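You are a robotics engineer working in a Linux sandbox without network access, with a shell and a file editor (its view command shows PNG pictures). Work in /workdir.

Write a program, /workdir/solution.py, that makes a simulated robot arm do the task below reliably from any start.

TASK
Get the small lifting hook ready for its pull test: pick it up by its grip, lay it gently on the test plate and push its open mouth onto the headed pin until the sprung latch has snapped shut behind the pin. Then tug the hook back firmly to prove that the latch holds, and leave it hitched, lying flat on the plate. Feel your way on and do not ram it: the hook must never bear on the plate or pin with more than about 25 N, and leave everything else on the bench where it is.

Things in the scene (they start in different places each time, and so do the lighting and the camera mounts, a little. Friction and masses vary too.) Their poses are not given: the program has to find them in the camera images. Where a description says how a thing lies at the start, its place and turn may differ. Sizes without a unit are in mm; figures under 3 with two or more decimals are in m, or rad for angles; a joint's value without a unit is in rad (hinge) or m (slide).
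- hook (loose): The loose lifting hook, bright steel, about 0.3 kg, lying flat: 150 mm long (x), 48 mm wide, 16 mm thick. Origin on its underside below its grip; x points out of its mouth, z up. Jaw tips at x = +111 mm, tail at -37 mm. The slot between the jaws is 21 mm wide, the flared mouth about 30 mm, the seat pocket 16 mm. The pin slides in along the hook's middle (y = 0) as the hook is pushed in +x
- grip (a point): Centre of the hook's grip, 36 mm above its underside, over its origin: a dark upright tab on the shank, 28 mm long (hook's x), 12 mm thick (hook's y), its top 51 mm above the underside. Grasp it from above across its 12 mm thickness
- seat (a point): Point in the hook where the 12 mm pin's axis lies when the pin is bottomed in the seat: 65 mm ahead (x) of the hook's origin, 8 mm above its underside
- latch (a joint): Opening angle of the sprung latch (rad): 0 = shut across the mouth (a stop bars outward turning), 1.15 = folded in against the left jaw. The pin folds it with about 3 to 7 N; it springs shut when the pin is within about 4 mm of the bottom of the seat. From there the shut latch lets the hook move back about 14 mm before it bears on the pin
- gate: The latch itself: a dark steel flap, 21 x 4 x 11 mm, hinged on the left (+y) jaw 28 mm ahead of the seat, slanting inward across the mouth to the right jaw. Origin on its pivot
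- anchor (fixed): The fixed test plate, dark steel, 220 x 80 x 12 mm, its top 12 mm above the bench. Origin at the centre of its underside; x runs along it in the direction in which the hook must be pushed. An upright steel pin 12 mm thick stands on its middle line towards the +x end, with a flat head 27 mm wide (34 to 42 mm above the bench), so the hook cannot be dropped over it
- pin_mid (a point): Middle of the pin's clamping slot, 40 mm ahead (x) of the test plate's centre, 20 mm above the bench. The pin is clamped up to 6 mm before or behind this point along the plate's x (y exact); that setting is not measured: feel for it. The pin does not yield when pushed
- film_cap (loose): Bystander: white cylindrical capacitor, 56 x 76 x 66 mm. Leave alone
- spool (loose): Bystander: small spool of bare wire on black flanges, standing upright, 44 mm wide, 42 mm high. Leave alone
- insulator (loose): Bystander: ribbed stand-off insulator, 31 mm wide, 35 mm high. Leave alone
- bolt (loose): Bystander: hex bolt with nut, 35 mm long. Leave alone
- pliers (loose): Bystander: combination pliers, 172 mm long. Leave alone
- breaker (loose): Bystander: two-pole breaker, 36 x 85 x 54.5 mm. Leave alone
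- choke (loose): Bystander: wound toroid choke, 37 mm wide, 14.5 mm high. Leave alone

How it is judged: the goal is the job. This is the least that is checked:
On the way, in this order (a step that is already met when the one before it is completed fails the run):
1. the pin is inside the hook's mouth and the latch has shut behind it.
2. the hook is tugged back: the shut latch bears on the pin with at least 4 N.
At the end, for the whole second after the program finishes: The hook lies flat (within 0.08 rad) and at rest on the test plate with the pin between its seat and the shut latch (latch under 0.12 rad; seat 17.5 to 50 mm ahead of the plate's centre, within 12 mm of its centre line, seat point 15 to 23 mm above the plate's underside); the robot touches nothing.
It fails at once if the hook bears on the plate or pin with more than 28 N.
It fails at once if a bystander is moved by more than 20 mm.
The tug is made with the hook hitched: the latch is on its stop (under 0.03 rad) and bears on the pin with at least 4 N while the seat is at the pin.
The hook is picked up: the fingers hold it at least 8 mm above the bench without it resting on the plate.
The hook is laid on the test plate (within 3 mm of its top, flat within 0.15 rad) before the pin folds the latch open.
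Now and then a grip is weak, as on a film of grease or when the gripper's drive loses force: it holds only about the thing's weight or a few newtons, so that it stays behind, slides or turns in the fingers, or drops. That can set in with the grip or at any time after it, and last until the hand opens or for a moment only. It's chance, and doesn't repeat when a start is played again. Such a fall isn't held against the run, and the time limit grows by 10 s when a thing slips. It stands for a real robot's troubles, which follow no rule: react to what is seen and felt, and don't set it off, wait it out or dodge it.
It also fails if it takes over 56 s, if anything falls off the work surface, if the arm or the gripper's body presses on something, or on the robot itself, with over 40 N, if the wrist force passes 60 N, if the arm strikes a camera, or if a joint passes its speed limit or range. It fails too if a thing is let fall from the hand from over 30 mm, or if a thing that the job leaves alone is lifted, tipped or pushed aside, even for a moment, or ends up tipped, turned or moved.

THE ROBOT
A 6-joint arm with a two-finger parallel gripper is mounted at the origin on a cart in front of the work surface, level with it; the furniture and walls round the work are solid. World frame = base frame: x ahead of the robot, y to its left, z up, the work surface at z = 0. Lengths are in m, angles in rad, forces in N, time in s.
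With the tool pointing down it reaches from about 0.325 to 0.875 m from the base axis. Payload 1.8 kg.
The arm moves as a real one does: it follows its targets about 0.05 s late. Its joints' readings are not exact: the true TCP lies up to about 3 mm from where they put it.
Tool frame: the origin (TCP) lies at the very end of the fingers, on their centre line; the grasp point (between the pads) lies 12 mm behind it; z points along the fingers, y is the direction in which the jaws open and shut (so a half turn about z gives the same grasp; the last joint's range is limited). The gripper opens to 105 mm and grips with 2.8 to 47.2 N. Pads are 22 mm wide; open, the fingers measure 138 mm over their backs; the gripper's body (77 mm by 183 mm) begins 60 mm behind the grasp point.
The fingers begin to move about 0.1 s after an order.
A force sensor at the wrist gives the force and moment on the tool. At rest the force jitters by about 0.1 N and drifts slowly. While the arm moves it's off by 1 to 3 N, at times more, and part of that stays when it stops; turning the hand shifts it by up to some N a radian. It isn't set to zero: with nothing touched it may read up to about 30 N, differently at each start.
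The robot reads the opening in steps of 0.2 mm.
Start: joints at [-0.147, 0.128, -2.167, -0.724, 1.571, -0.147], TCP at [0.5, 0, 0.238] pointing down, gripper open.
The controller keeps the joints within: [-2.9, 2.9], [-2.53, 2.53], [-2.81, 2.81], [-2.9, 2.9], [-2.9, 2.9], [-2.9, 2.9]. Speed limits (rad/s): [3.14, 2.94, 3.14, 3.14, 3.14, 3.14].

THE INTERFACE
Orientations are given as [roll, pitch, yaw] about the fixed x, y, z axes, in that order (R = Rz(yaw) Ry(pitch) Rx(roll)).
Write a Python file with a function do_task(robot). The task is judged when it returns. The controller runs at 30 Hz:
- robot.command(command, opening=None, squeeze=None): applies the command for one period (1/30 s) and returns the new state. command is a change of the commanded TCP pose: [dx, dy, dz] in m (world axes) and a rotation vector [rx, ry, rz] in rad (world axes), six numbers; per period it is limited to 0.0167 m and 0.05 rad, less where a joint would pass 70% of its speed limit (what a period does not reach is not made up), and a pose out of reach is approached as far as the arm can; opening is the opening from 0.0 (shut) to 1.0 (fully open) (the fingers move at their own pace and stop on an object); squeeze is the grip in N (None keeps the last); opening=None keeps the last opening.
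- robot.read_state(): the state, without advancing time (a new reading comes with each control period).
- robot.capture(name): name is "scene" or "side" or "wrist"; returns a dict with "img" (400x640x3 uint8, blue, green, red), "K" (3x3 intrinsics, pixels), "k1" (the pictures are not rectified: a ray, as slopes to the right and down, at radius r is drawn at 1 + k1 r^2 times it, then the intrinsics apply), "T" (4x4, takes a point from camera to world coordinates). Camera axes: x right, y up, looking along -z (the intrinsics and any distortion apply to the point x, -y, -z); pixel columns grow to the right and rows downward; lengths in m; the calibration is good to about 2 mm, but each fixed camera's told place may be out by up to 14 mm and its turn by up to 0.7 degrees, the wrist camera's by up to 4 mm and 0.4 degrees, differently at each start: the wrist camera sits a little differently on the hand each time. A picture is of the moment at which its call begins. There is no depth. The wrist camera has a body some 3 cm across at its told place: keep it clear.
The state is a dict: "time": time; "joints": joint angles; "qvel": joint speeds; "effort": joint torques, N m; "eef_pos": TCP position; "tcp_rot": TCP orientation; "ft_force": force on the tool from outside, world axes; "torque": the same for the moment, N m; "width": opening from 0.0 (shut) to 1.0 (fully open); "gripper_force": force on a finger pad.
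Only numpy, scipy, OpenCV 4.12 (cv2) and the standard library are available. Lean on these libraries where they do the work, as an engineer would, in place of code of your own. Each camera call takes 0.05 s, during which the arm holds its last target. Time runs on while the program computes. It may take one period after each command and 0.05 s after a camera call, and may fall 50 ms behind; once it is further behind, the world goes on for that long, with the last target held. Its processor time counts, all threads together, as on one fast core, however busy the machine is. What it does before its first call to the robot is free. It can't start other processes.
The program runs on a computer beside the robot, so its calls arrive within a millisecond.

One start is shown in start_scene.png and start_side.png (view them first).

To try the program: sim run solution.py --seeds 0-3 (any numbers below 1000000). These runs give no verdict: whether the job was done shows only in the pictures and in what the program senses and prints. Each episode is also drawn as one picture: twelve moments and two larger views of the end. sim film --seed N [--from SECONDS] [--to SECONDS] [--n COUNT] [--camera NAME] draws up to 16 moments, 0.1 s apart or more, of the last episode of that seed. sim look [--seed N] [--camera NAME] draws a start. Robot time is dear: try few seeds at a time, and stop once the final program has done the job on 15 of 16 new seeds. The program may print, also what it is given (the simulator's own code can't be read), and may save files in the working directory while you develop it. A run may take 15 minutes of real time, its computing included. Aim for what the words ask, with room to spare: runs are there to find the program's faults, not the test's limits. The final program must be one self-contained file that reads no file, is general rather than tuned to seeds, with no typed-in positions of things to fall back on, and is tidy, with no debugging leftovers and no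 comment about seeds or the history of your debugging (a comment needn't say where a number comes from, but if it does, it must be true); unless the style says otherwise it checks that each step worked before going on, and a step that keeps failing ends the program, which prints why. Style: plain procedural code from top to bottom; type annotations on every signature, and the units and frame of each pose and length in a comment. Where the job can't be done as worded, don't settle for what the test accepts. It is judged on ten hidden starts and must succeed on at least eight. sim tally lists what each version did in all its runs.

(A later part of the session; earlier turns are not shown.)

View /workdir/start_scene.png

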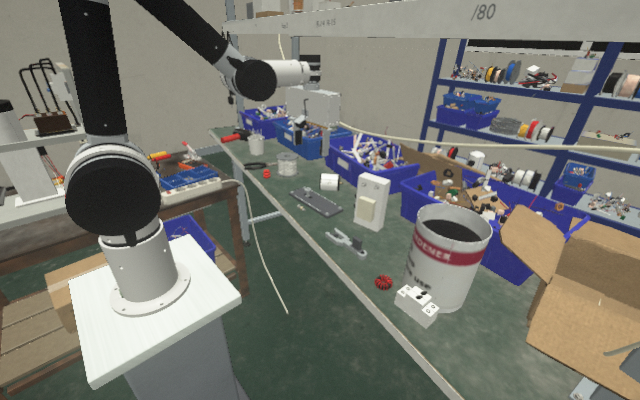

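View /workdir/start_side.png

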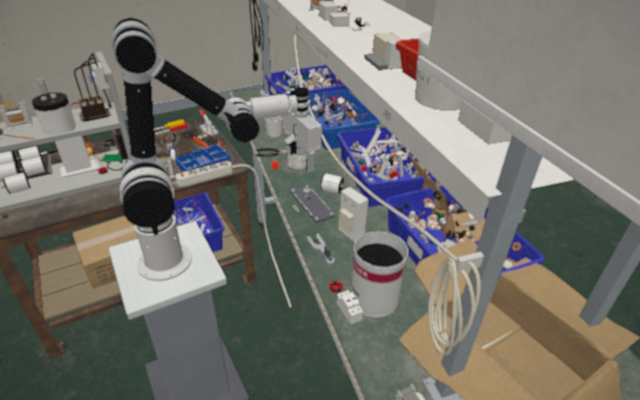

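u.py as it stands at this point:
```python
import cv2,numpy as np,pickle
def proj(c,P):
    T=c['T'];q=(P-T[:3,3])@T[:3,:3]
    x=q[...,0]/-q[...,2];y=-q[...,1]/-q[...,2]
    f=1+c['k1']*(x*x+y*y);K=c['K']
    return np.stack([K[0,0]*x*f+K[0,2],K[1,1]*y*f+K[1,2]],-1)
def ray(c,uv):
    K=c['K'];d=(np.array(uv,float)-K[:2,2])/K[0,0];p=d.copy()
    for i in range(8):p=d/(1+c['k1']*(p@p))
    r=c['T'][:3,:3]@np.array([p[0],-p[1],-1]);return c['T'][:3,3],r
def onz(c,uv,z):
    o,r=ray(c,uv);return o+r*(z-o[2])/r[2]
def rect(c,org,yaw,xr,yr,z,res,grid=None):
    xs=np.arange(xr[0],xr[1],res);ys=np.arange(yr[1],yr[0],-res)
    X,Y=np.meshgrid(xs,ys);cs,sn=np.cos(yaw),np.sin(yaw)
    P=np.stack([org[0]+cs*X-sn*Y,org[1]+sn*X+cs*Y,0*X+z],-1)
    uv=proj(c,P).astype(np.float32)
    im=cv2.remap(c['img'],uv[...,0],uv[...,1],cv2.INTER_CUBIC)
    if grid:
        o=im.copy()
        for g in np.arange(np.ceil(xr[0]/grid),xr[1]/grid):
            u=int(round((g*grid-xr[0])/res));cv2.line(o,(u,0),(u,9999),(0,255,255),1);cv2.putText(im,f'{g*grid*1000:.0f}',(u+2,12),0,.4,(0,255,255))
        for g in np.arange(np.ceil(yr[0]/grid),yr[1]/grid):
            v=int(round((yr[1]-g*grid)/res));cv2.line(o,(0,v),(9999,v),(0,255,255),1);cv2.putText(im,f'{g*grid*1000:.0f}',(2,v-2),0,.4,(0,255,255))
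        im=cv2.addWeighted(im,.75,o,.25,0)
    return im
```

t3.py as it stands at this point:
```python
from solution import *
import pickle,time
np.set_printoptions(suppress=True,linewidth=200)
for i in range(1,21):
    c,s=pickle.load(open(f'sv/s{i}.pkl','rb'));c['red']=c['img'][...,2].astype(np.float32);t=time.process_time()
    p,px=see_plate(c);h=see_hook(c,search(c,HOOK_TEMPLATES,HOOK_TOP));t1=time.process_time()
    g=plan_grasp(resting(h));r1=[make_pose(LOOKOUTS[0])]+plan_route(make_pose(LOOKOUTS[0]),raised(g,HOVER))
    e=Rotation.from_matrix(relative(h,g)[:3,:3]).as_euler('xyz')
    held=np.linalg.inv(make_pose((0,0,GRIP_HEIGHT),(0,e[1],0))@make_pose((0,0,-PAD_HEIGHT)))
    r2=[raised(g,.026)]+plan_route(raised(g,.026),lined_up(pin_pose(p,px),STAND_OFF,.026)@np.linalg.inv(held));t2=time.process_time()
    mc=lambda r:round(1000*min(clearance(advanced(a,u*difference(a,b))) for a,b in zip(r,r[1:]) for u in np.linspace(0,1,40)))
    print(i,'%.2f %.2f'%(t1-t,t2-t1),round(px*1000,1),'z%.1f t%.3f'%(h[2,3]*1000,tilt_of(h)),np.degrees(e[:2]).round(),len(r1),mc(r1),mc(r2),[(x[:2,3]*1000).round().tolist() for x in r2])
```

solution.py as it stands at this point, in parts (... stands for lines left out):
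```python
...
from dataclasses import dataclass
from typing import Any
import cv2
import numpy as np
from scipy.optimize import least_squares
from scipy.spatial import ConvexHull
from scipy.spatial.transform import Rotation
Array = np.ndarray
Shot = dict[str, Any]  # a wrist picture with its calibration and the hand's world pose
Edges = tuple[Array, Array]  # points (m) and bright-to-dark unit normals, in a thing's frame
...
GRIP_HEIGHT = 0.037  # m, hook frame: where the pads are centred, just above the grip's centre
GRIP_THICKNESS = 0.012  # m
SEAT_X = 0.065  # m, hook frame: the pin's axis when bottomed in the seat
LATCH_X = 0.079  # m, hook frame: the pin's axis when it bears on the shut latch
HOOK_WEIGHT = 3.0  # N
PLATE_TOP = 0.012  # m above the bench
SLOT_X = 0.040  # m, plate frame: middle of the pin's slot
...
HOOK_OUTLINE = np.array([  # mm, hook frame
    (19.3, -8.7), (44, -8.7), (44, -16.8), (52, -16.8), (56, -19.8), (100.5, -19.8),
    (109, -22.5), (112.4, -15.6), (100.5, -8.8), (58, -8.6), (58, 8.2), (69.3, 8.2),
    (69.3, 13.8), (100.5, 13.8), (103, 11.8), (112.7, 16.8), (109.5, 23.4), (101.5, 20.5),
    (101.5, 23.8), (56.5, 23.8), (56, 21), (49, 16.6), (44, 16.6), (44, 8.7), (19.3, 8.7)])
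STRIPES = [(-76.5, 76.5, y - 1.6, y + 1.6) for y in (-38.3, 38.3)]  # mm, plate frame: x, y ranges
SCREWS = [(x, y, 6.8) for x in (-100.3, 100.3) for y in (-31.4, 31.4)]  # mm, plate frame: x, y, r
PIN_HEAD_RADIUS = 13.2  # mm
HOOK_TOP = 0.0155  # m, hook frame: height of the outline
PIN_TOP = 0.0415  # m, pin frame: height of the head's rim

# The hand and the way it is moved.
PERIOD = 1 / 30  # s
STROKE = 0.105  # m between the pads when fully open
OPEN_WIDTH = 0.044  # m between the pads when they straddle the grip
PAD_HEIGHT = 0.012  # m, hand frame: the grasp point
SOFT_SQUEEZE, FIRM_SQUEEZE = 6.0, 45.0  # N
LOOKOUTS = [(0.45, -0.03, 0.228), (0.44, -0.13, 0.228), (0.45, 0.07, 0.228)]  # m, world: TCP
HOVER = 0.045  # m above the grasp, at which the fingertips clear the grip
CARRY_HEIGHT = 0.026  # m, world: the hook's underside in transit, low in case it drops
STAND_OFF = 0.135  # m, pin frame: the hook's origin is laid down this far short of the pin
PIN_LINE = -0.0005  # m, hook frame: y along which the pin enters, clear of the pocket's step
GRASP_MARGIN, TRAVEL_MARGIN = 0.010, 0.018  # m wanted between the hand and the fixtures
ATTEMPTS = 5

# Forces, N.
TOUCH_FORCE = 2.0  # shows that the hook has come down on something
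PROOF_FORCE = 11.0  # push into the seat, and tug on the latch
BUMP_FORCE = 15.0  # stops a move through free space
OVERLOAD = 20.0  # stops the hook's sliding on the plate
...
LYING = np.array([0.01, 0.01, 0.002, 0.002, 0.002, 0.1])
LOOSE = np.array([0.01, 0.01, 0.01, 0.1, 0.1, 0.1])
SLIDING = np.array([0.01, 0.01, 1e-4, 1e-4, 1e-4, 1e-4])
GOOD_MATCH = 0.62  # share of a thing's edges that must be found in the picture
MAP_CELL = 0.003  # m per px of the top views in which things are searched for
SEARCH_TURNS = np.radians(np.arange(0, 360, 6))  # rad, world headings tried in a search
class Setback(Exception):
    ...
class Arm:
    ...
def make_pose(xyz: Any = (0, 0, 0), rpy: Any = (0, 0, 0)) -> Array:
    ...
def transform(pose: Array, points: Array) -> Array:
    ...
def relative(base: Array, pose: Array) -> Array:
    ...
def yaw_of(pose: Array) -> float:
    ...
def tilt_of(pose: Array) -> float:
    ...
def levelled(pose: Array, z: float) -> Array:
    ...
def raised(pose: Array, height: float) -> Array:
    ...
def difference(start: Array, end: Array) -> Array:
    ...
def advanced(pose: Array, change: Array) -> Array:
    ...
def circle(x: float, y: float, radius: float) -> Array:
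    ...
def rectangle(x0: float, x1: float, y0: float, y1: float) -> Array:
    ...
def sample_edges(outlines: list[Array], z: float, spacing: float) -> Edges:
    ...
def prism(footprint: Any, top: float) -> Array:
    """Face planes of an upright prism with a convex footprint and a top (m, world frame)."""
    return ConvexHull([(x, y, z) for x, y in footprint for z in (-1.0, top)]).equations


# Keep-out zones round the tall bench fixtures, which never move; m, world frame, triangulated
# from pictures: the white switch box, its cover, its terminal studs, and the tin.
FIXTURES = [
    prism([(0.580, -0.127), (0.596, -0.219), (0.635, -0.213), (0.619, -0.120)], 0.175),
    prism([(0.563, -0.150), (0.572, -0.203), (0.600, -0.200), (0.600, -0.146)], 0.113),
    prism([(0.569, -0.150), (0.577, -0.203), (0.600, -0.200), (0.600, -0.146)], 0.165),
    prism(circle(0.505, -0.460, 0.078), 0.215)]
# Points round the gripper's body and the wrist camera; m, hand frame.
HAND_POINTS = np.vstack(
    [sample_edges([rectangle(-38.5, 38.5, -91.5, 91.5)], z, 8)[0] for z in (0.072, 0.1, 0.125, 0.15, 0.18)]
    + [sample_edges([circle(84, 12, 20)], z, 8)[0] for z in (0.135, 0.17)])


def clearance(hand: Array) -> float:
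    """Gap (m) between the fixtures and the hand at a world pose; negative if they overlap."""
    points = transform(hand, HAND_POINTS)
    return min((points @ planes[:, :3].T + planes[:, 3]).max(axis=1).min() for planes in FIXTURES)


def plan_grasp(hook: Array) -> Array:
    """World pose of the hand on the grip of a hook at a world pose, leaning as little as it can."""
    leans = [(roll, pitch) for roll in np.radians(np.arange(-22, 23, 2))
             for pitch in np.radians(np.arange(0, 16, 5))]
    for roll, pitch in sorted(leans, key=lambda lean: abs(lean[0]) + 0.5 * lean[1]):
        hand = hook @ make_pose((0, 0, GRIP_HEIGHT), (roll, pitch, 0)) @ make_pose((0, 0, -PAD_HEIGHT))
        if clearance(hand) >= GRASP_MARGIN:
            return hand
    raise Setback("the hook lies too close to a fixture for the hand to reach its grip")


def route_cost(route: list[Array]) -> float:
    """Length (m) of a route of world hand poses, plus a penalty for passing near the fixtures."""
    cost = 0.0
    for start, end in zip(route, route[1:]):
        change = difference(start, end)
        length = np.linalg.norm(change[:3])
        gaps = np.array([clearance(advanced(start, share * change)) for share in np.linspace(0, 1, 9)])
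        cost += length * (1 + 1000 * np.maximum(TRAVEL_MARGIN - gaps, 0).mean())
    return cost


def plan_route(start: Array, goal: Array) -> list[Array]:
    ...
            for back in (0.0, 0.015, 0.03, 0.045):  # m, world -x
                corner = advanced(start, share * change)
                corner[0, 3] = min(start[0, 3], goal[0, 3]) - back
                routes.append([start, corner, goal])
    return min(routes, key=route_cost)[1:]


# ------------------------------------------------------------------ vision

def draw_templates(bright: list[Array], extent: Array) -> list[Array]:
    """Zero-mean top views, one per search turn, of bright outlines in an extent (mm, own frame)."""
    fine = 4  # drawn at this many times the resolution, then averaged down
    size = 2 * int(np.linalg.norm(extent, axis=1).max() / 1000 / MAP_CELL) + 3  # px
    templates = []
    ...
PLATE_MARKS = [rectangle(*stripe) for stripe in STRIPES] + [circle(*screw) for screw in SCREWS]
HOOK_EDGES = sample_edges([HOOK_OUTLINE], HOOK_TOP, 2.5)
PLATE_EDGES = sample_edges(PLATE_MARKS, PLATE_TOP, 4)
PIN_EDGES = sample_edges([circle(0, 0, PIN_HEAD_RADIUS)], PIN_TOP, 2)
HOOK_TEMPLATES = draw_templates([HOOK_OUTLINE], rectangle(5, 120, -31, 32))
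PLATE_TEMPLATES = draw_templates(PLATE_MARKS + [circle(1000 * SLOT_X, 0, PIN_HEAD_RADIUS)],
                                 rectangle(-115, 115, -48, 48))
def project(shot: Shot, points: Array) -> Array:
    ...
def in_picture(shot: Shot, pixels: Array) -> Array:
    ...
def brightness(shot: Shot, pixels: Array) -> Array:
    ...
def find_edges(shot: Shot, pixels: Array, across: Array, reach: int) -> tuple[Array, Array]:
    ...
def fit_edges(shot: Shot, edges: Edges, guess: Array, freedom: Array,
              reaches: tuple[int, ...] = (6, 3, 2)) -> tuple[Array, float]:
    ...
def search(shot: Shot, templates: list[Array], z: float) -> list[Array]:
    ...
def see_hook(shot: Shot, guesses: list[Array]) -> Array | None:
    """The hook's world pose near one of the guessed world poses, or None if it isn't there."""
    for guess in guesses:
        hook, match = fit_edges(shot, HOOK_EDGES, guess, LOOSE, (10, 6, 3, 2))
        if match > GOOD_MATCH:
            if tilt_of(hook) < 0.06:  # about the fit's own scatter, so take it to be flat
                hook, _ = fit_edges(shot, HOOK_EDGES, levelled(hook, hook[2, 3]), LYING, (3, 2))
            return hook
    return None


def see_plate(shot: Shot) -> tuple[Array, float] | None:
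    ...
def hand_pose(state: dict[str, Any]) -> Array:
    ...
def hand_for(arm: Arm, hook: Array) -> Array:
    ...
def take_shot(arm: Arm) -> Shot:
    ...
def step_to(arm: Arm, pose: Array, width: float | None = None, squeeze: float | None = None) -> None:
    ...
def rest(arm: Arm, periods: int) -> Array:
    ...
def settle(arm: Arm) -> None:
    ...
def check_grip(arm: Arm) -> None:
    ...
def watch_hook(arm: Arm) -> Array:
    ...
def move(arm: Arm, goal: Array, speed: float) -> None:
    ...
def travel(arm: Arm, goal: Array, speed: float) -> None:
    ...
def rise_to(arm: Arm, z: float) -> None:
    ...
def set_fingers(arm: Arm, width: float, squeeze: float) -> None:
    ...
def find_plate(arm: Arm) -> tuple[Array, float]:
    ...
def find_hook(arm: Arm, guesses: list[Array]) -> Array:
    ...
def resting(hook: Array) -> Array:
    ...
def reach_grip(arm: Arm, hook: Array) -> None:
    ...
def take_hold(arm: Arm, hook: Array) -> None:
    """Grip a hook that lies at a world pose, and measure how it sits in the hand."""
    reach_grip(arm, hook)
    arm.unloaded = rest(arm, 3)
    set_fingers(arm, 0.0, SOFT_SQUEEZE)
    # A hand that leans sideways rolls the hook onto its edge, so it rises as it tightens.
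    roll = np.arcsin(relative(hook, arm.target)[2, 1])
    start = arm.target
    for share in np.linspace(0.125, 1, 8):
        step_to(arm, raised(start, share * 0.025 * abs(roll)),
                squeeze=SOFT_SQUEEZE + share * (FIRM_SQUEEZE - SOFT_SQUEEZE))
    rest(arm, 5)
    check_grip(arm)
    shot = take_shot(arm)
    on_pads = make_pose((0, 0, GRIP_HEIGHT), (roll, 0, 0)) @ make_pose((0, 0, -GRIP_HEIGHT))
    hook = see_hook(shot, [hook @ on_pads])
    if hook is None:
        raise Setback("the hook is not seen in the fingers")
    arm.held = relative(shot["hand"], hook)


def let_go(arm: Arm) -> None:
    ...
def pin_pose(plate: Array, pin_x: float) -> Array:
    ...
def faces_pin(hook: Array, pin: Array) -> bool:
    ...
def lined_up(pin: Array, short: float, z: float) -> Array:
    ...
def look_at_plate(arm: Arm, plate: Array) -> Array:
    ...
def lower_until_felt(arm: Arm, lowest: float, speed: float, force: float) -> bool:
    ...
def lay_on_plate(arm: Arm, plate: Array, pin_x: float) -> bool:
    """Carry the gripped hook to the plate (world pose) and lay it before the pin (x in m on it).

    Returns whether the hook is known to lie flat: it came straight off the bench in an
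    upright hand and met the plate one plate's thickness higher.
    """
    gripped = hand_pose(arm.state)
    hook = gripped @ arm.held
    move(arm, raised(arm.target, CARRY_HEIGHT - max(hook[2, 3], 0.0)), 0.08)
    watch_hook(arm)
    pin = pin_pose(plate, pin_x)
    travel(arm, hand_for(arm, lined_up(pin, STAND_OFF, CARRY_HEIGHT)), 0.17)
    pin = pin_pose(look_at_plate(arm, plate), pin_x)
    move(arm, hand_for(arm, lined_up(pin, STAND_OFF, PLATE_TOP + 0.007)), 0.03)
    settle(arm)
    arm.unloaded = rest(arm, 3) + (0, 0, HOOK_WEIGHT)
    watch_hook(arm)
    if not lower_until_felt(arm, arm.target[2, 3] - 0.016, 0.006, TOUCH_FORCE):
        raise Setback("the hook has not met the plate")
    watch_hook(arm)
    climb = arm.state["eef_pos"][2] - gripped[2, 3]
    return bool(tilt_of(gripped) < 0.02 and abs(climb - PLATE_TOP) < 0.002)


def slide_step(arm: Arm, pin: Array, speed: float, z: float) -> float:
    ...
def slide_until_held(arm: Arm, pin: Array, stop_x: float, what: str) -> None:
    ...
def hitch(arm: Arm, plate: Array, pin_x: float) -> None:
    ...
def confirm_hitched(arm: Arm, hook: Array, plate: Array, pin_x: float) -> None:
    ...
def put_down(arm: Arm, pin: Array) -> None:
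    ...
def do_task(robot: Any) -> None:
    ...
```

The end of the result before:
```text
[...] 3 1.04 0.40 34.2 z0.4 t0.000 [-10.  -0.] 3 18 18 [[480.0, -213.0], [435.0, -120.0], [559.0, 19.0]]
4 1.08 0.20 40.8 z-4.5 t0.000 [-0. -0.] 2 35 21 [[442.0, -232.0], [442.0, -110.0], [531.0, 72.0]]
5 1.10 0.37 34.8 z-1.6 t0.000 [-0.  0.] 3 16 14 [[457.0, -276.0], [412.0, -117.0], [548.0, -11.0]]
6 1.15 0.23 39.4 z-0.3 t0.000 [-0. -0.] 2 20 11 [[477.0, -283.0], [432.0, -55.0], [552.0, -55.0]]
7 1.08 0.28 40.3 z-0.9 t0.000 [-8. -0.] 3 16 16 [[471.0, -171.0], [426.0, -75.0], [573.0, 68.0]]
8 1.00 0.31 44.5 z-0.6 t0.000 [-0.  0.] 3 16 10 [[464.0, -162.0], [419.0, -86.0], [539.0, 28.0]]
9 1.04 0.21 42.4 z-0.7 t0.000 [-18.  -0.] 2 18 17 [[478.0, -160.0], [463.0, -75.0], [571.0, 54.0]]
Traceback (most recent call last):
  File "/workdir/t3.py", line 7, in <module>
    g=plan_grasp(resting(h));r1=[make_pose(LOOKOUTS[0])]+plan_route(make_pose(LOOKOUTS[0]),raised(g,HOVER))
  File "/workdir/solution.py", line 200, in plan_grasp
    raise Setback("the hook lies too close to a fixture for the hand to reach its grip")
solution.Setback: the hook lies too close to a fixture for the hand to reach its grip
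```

```bash
cd /workdir; python3 -c "
from u import *
from scipy.spatial.transform import Rotation as R
p=pickle.load(open('d/p0.pkl','rb'));o,L=pickle.load(open('d/p1.pkl','rb'))
V=[(c,s) for n,c,s in p if n=='scene'];V=[V[0],V[4],(o[6][1],o[5][2])]+[(c,s) for n,c,s in p if n=='side'][4:5]
ims=[]
for c,s in V:
  Rm=R.from_euler('xyz',s['tcp_rot']).as_matrix()@np.diag([1,-1,-1]);f=6
  im=cv2.resize(c['img'],None,fx=f,fy=f,interpolation=cv2.INTER_CUBIC)
  P=lambda q:(proj(c,np.array(q)@Rm.T+s['eef_pos'])*f+2.5).astype(int)
  for z in(.09,.175):cv2.polylines(im,[P([[a*.021,b*.0915,z] for a,b in((1,1),(1,-1),(-1,-1),(-1,1))])],True,(0,0,255))
  w=s['width']*.0525
  for b in(1,-1):cv2.polylines(im,[P([[.011,b*w,0],[-.011,b*w,0],[-.011,b*(w+.012),0],[.011,b*(w+.012),0]])],True,(0,255,255))
  u,v=P([[0,0,.12]])[0];im=cv2.copyMakeBorder(im,500,500,500,500,0);ims.append(im[v+50:v+900,u+50:u+950])
cv2.imwrite('m.png',np.vstack([np.hstack(ims[:2]),np.hstack(ims[2:])]))
"
```

View /workdir/m.png

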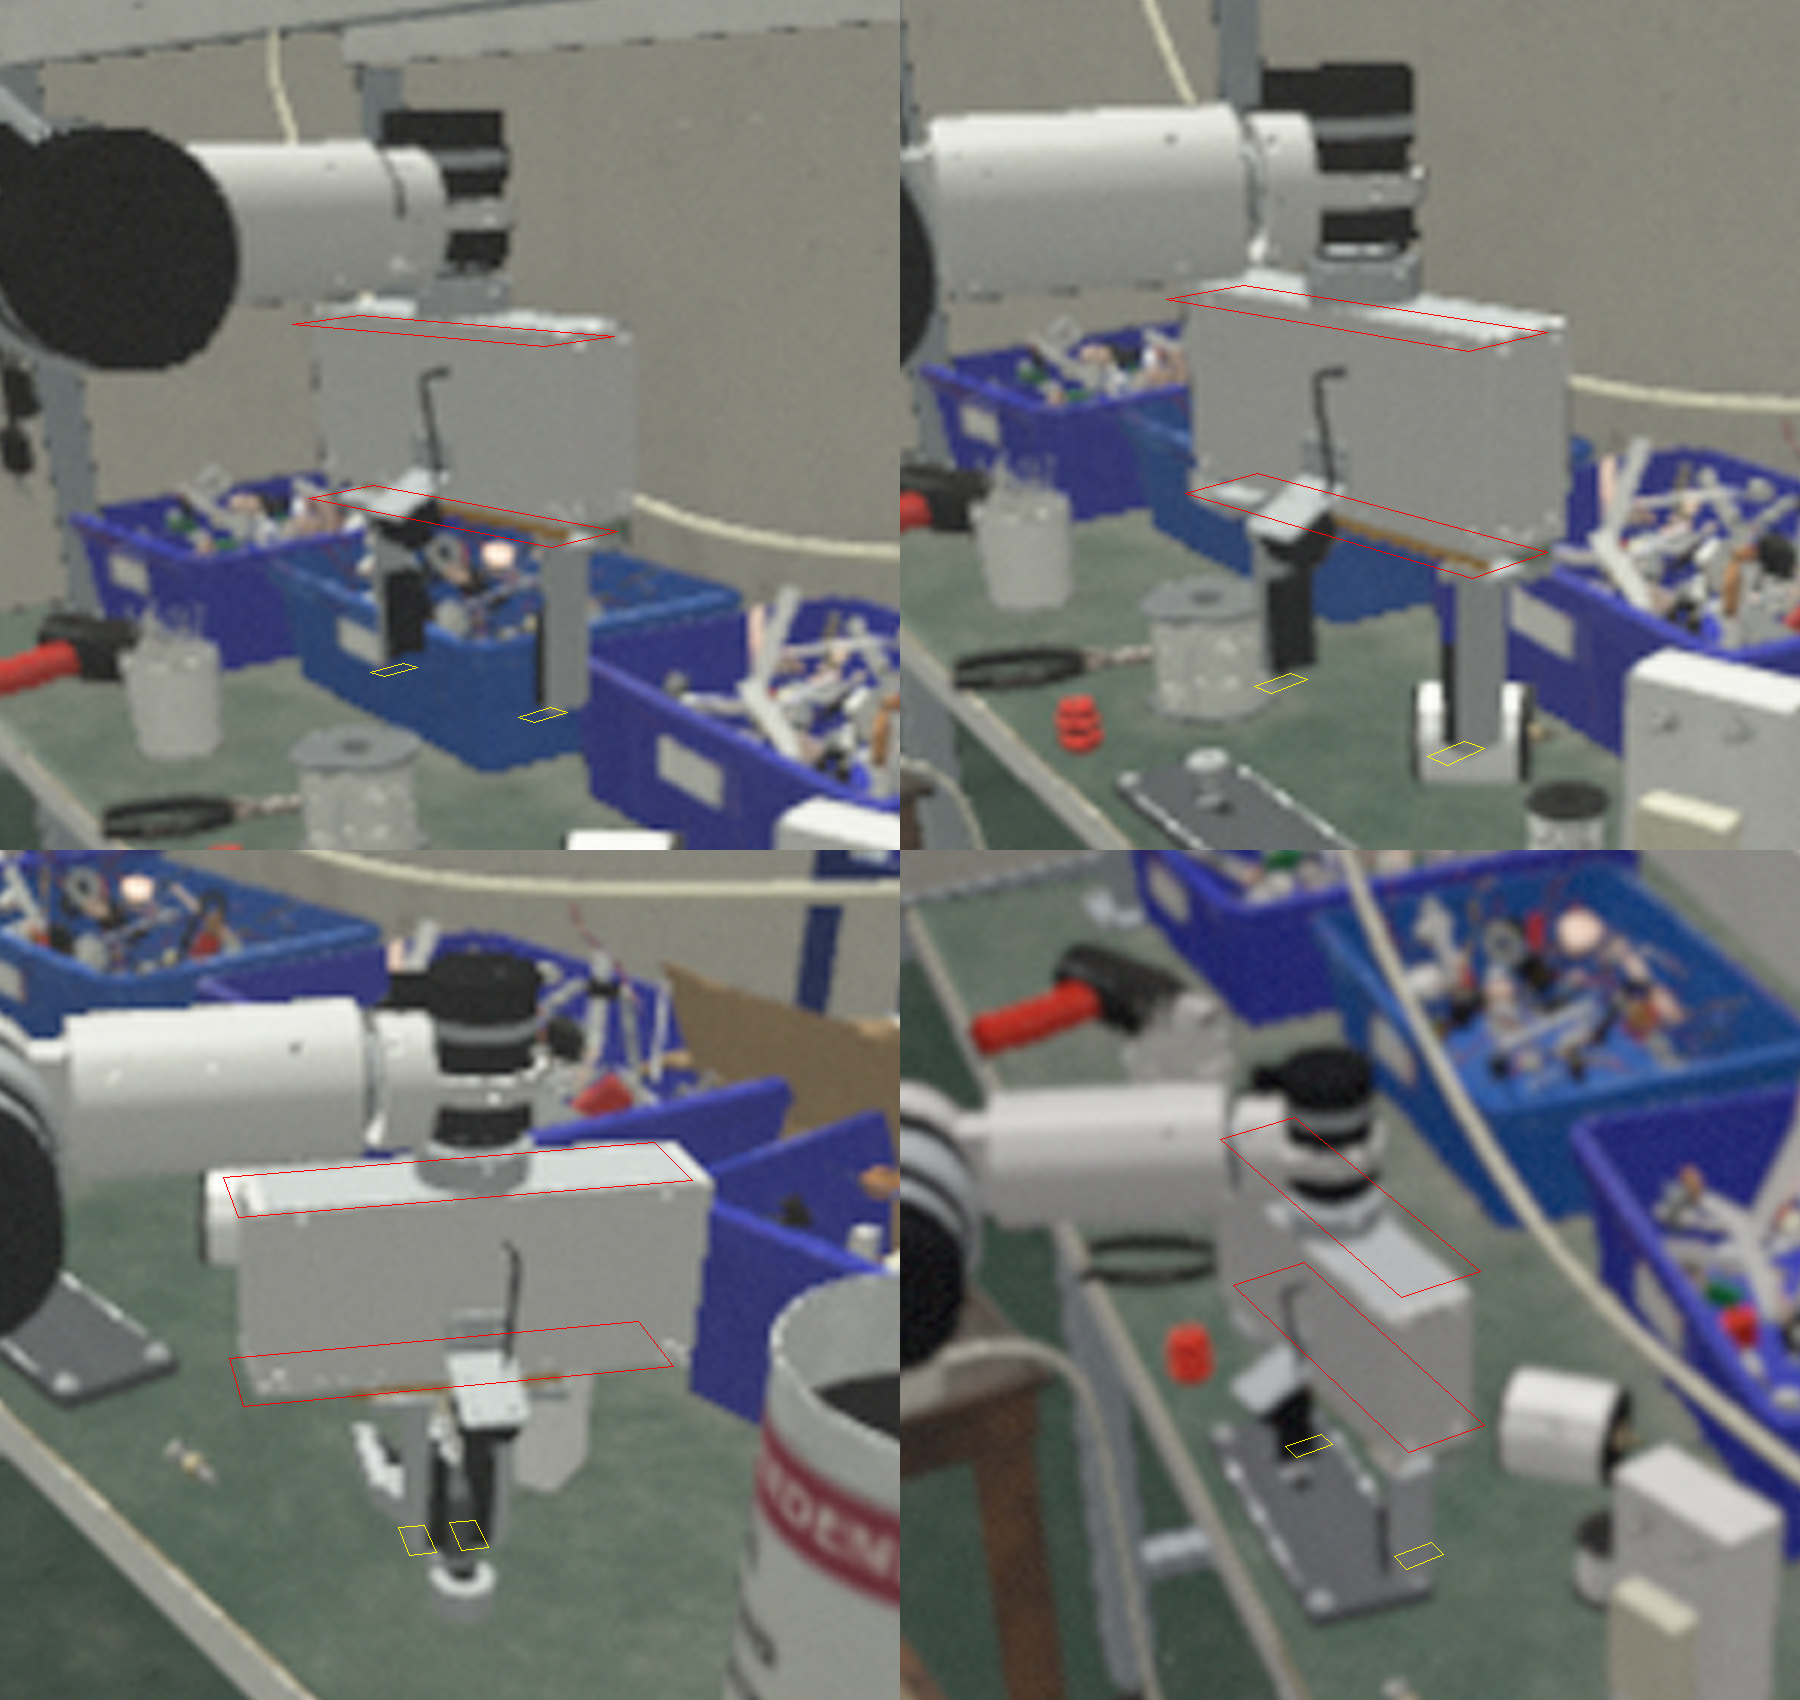

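```bash
cd /workdir; python3 - <<'E'
s=open('solution.py').read()
a=s.index('# Points round the gripper');b=s.index('def clearance')
s=s[:a]+'''HAND_PARTS = [  # outline (mm) and heights (m), hand frame
    (rectangle(-22, 22, -92, 92), (0.088, 0.11, 0.13, 0.15, 0.178)),  # body
    (rectangle(-20, 20, -68, 68), (0.068,)),  # finger slides
    (rectangle(-60, -20, -22, 22), (0.07, 0.12)),  # bracket behind the body
    (circle(84, 12, 20), (0.135, 0.17))]  # wrist camera
HAND_POINTS = np.vstack([sample_edges([outline], z, 8)[0]  # m, hand frame
                         for outline, heights in HAND_PARTS for z in heights])


'''+s[b:]
a=s.index('def route_cost');b=s.index('# ------------------------------------------------------------------ vision')
s=s[:a]+'''def route_clearance(route: list[Array]) -> float:
    """Least gap (m) to the fixtures along straight legs between world poses of the hand."""
    legs = [(start, difference(start, end)) for start, end in zip(route, route[1:])]
    return min(clearance(advanced(start, share * change))
               for start, change in legs for share in np.linspace(0, 1, 12))


def plan_route(start: Array, goal: Array) -> list[Array]:
    """World hand poses that lead to the goal: straight, or round a corner nearer the robot.

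    Corners are tried from the far side first, since the near side is the bench's edge.
    """
    wanted = min(TRAVEL_MARGIN, clearance(start) - 0.002, clearance(goal) - 0.002)
    if route_clearance([start, goal]) >= wanted:
        return [goal]
    change = difference(start, goal)
    for back in np.arange(-0.03, 0.07, 0.01):  # m, world -x, from the nearer end of the route
        for share in (0.3, 0.55, 0.8, 1.0):
            corner = advanced(start, share * change)
            corner[0, 3] = min(start[0, 3], goal[0, 3]) - back
            if clearance(corner) >= wanted and route_clearance([start, corner, goal]) >= wanted:
                return [corner, goal]
    raise Setback("there is no clear way past the fixtures")


'''+s[b:]
s=s.replace("0.010, 0.018  #","0.010, 0.015  #")
s=s.replace("np.radians(np.arange(0, 16, 5))","np.radians(np.arange(0, 21, 5))")
open('solution.py','w').write(s)
E
OMP_NUM_THREADS=1 python3 t3.py
```

```text
1 1.16 0.45 42.3 z-2.1 t0.000 [-0. -0.] 2 27 17 [[490.0, -256.0], [440.0, -148.0], [525.0, 103.0]]
2 1.17 0.06 40.1 z1.5 t0.000 [-0. -0.] 2 35 12 [[449.0, -266.0], [479.0, 20.0], [539.0, 20.0]]
3 1.20 0.31 34.2 z0.4 t0.000 [-8. -0.] 2 17 15 [[480.0, -213.0], [460.0, -85.0], [559.0, 19.0]]
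4 1.15 0.04 40.8 z-4.5 t0.000 [-0. -0.] 2 45 14 [[442.0, -232.0], [472.0, -65.0], [531.0, 72.0]]
5 1.08 0.11 34.8 z-1.6 t0.000 [-0.  0.] 2 20 14 [[457.0, -276.0], [467.0, -64.0], [548.0, -11.0]]
6 0.78 0.13 39.4 z-0.3 t0.000 [-0. -0.] 2 33 12 [[477.0, -283.0], [457.0, -101.0], [552.0, -55.0]]
7 1.16 0.30 40.3 z-0.9 t0.000 [-0. -0.] 2 18 18 [[469.0, -170.0], [449.0, -99.0], [573.0, 68.0]]
8 0.83 0.15 44.5 z-0.6 t0.000 [-0.  0.] 2 27 14 [[464.0, -162.0], [464.0, 28.0], [539.0, 28.0]]
9 0.78 0.19 42.4 z-0.7 t0.000 [-8. -0.] 2 16 16 [[476.0, -160.0], [456.0, -96.0], [571.0, 54.0]]
10 0.73 0.20 35.5 z-3.5 t0.000 [-12.  20.] 2 12 10 [[457.0, -326.0], [457.0, -86.0], [535.0, -26.0]]
11 1.06 0.26 37.2 z0.9 t0.065 [-0.  0.] 2 15 14 [[467.0, -216.0], [437.0, -160.0], [501.0, -29.0]]
12 0.97 0.07 37.5 z0.3 t0.000 [-8. -0.] 2 16 12 [[473.0, -144.0], [503.0, 76.0], [526.0, 76.0]]
Traceback (most recent call last):
  File "/workdir/t3.py", line 7, in <module>
    g=plan_grasp(resting(h));r1=[make_pose(LOOKOUTS[0])]+plan_route(make_pose(LOOKOUTS[0]),raised(g,HOVER))
  File "/workdir/solution.py", line 203, in plan_grasp
    raise Setback("the hook lies too close to a fixture for the hand to reach its grip")
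solution.Setback: the hook lies too close to a fixture for the hand to reach its grip
```

```bash
cd /workdir; python3 - <<'E'
s=open('solution.py').read()
a=s.index('def plan_route');b=s.index('# ------------------------------------------------------------------ vision')
s=s[:a]+'''def plan_route(start: Array, goal: Array) -> list[Array]:
    """World hand poses that lead to the goal: straight, or round the shortest clear corner."""
    wanted = min(TRAVEL_MARGIN, clearance(start) - 0.002, clearance(goal) - 0.002)
    if route_clearance([start, goal]) >= wanted:
        return [goal]
    change = difference(start, goal)
    corners = [advanced(start, share * change - (back, 0, 0, 0, 0, 0))  # `back` in m, world -x
               for share in np.arange(0.2, 1.1, 0.2) for back in np.arange(0.01, 0.15, 0.01)]
    corners.sort(key=lambda corner: sum(np.linalg.norm((corner - end)[:3, 3]) for end in (start, goal)))
    for corner in corners:
        if clearance(corner) >= wanted and route_clearance([start, corner, goal]) >= wanted:
            return [corner, goal]
    raise Setback("there is no clear way past the fixtures")


'''+s[b:]
s=s.replace('''    """Least gap (m) to the fixtures along straight legs between world poses of the hand."""
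    legs = [(start, difference(start, end)) for start, end in zip(route, route[1:])]
    return min(clearance(advanced(start, share * change))
               for start, change in legs for share in np.linspace(0, 1, 12))
''','''    """Whether the hand keeps a gap (m) to the fixtures on straight legs between world poses."""
    legs = [(start, difference(start, end)) for start, end in zip(route, route[1:])]
    return all(clearance(advanced(start, share * change)) >= gap
               for start, change in legs for share in np.linspace(1, 0, 14))
''').replace("def route_clearance(route: list[Array]) -> float:","def is_clear(route: list[Array], gap: float) -> bool:")
s=s.replace("route_clearance([start, goal]) >= wanted","is_clear([start, goal], wanted)").replace("clearance(corner) >= wanted and route_clearance([start, corner, goal]) >= wanted","is_clear([start, corner, goal], wanted)")
s=s.replace("np.arange(-22, 23, 2)","np.arange(-32, 33, 2)").replace("0.010, 0.015  #","0.008, 0.014  #").replace("OPEN_WIDTH = 0.044","OPEN_WIDTH = 0.046")
s=s.replace('''            if tilt_of(hook) < 0.06:  # about the fit's own scatter, so take it to be flat
                hook, _ = fit_edges(shot, HOOK_EDGES, levelled(hook, hook[2, 3]), LYING, (3, 2))
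            return hook
''','''            flat, flat_match = fit_edges(shot, HOOK_EDGES, levelled(hook, hook[2, 3]), LYING, (3, 2))
            return flat if tilt_of(hook) < 0.05 or flat_match > match - 0.03 else hook
''').replace('''near one of the guessed world poses, or None if it isn't there."""''','''near one of the guessed world poses, or None if it isn't there.

    It is taken to lie flat unless the picture clearly shows a tilt.
    """''')
s=s.replace("share * 0.025 * abs(roll)","share * 0.018 * abs(roll)")
s=s.replace('''    hook = gripped @ arm.held
    move(arm, raised(arm.target, CARRY_HEIGHT - max(hook[2, 3], 0.0)), 0.08)
''','''    underside = transform(gripped @ arm.held, HOOK_EDGES[0] * (1, 1, 0))  # m, world frame
    move(arm, raised(arm.target, CARRY_HEIGHT - underside[:, 2].min()), 0.08)
''')
open('solution.py','w').write(s)
E
OMP_NUM_THREADS=1 python3 t3.py; cat solution.py wrap.txt > dev.py; sim run dev.py --seeds 2
```

```text
1 1.11 0.13 42.3 z-2.1 t0.000 [-0. -0.] 2 27 14 [[490.0, -256.0], [447.0, -184.0], [525.0, 103.0]]
2 1.11 0.12 40.1 z1.5 t0.000 [-0. -0.] 2 35 15 [[449.0, -266.0], [463.0, -94.0], [539.0, 20.0]]
3 1.09 0.09 34.2 z0.4 t0.000 [-6. -0.] 2 14 15 [[479.0, -213.0], [461.0, -120.0], [559.0, 19.0]]
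4 1.11 0.08 40.8 z-4.5 t0.000 [-0. -0.] 2 45 18 [[442.0, -232.0], [458.0, -110.0], [531.0, 72.0]]
5 1.12 0.26 34.8 z-1.6 t0.000 [-0.  0.] 2 20 17 [[457.0, -276.0], [460.0, -64.0], [548.0, -11.0]]
6 1.15 0.24 39.4 z-0.3 t0.000 [-0. -0.] 2 33 12 [[477.0, -283.0], [457.0, -101.0], [552.0, -55.0]]
7 1.10 0.11 40.3 z-0.9 t0.000 [-0. -0.] 2 18 14 [[469.0, -170.0], [450.0, -122.0], [573.0, 68.0]]
8 0.79 0.06 44.5 z-0.6 t0.000 [-0.  0.] 2 27 15 [[464.0, -162.0], [449.0, -124.0], [539.0, 28.0]]
9 0.66 0.07 42.4 z-0.7 t0.000 [-6. -0.] 2 13 13 [[476.0, -160.0], [465.0, -117.0], [571.0, 54.0]]
10 0.76 0.12 35.5 z-3.5 t0.000 [-10.  20.] 2 9 9 [[456.0, -326.0], [453.0, -146.0], [535.0, -26.0]]
11 0.76 0.09 37.2 z0.4 t0.000 [-0. -0.] 2 20 14 [[466.0, -216.0], [457.0, -104.0], [501.0, -29.0]]
12 0.74 0.06 37.5 z0.3 t0.000 [-6. -0.] 2 13 11 [[472.0, -144.0], [474.0, -56.0], [526.0, 76.0]]
13 0.84 0.17 34.6 z0.1 t0.000 [-22.  -0.] 2 17 7 [[506.0, -158.0], [489.0, -123.0], [571.0, 16.0]]
14 1.16 0.22 43.7 z-2.1 t0.000 [-6. -0.] 2 11 8 [[484.0, -224.0], [460.0, -90.0], [567.0, -57.0]]
15 1.15 0.10 34.7 z0.1 t0.000 [-0. -0.] 2 20 15 [[463.0, -187.0], [455.0, -99.0], [569.0, 33.0]]
16 1.11 0.11 40.9 z-1.3 t0.000 [-22.   0.] 2 17 5 [[506.0, -149.0], [520.0, 38.0], [535.0, 85.0]]
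17 1.08 0.19 36.7 z2.2 t0.000 [-0. -0.] 2 44 16 [[438.0, -272.0], [466.0, -70.0], [548.0, -19.0]]
seed 2: ran (27.75 s, 0.22 s of it while the program computed)
  peaks (forces smoothed over 0.04 s; joint_speed as a share of its limit): {'wrist_N': 18.1, 'joint_speed': 0.38}
  printed:
    held [ -0.4  -0.7 -25.6] [0.  0.1 0. ] hand [ 0.   0.  38.5] hook [ 449.5 -265.8    1.3]
    flat True
    At 14.7 s the hook bears too hard on the plate or pin.
    held [  0.1  -0.9 -26.4] [0.  0.2 0. ] hand [ 0.   0.  94.1] hook [544.   55.7  11.3]
    the seat pin in hook [63.8  0.4] F [-12.7  -2.9   0.9]
    the latch pin in hook [80.1  2.4] F [11.4 -3.3 -3.8]
    The hook is hitched and its latch has held the tug.
    find_plate:0.0-1.2 find_hook:1.2-1.3 take_hold:1.3-5.3 lay_on_plate:5.3-11.5 slide_until_held:11.5-14.7 hitch:11.5-14.7 put_down:14.7-15.2 find_hook:15.2-15.3 take_hold:15.3-16.8 slide_until_held:17.3-21.6 slide_until_held:21.6-24.5 hitch:16.9-25.5 find_hook:26.3-26.3 confirm_hitched:26.3-26.4
    max slide force 21.9, horiz 13.6, plate 20.0 watch min match 0.76 max px 1.5 turn 0.057 clear 20 d/r176775.pkl
seed 2 drawn, picture: /workdir/pics/film_23_2.png
1 run
Traceback (most recent call last):
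  File "/workdir/t3.py", line 6, in <module>
    p,px=see_plate(c);h=see_hook(c,search(c,HOOK_TEMPLATES,HOOK_TOP));t1=time.process_time()
    ^^^^
TypeError: cannot unpack non-iterable NoneType object
```

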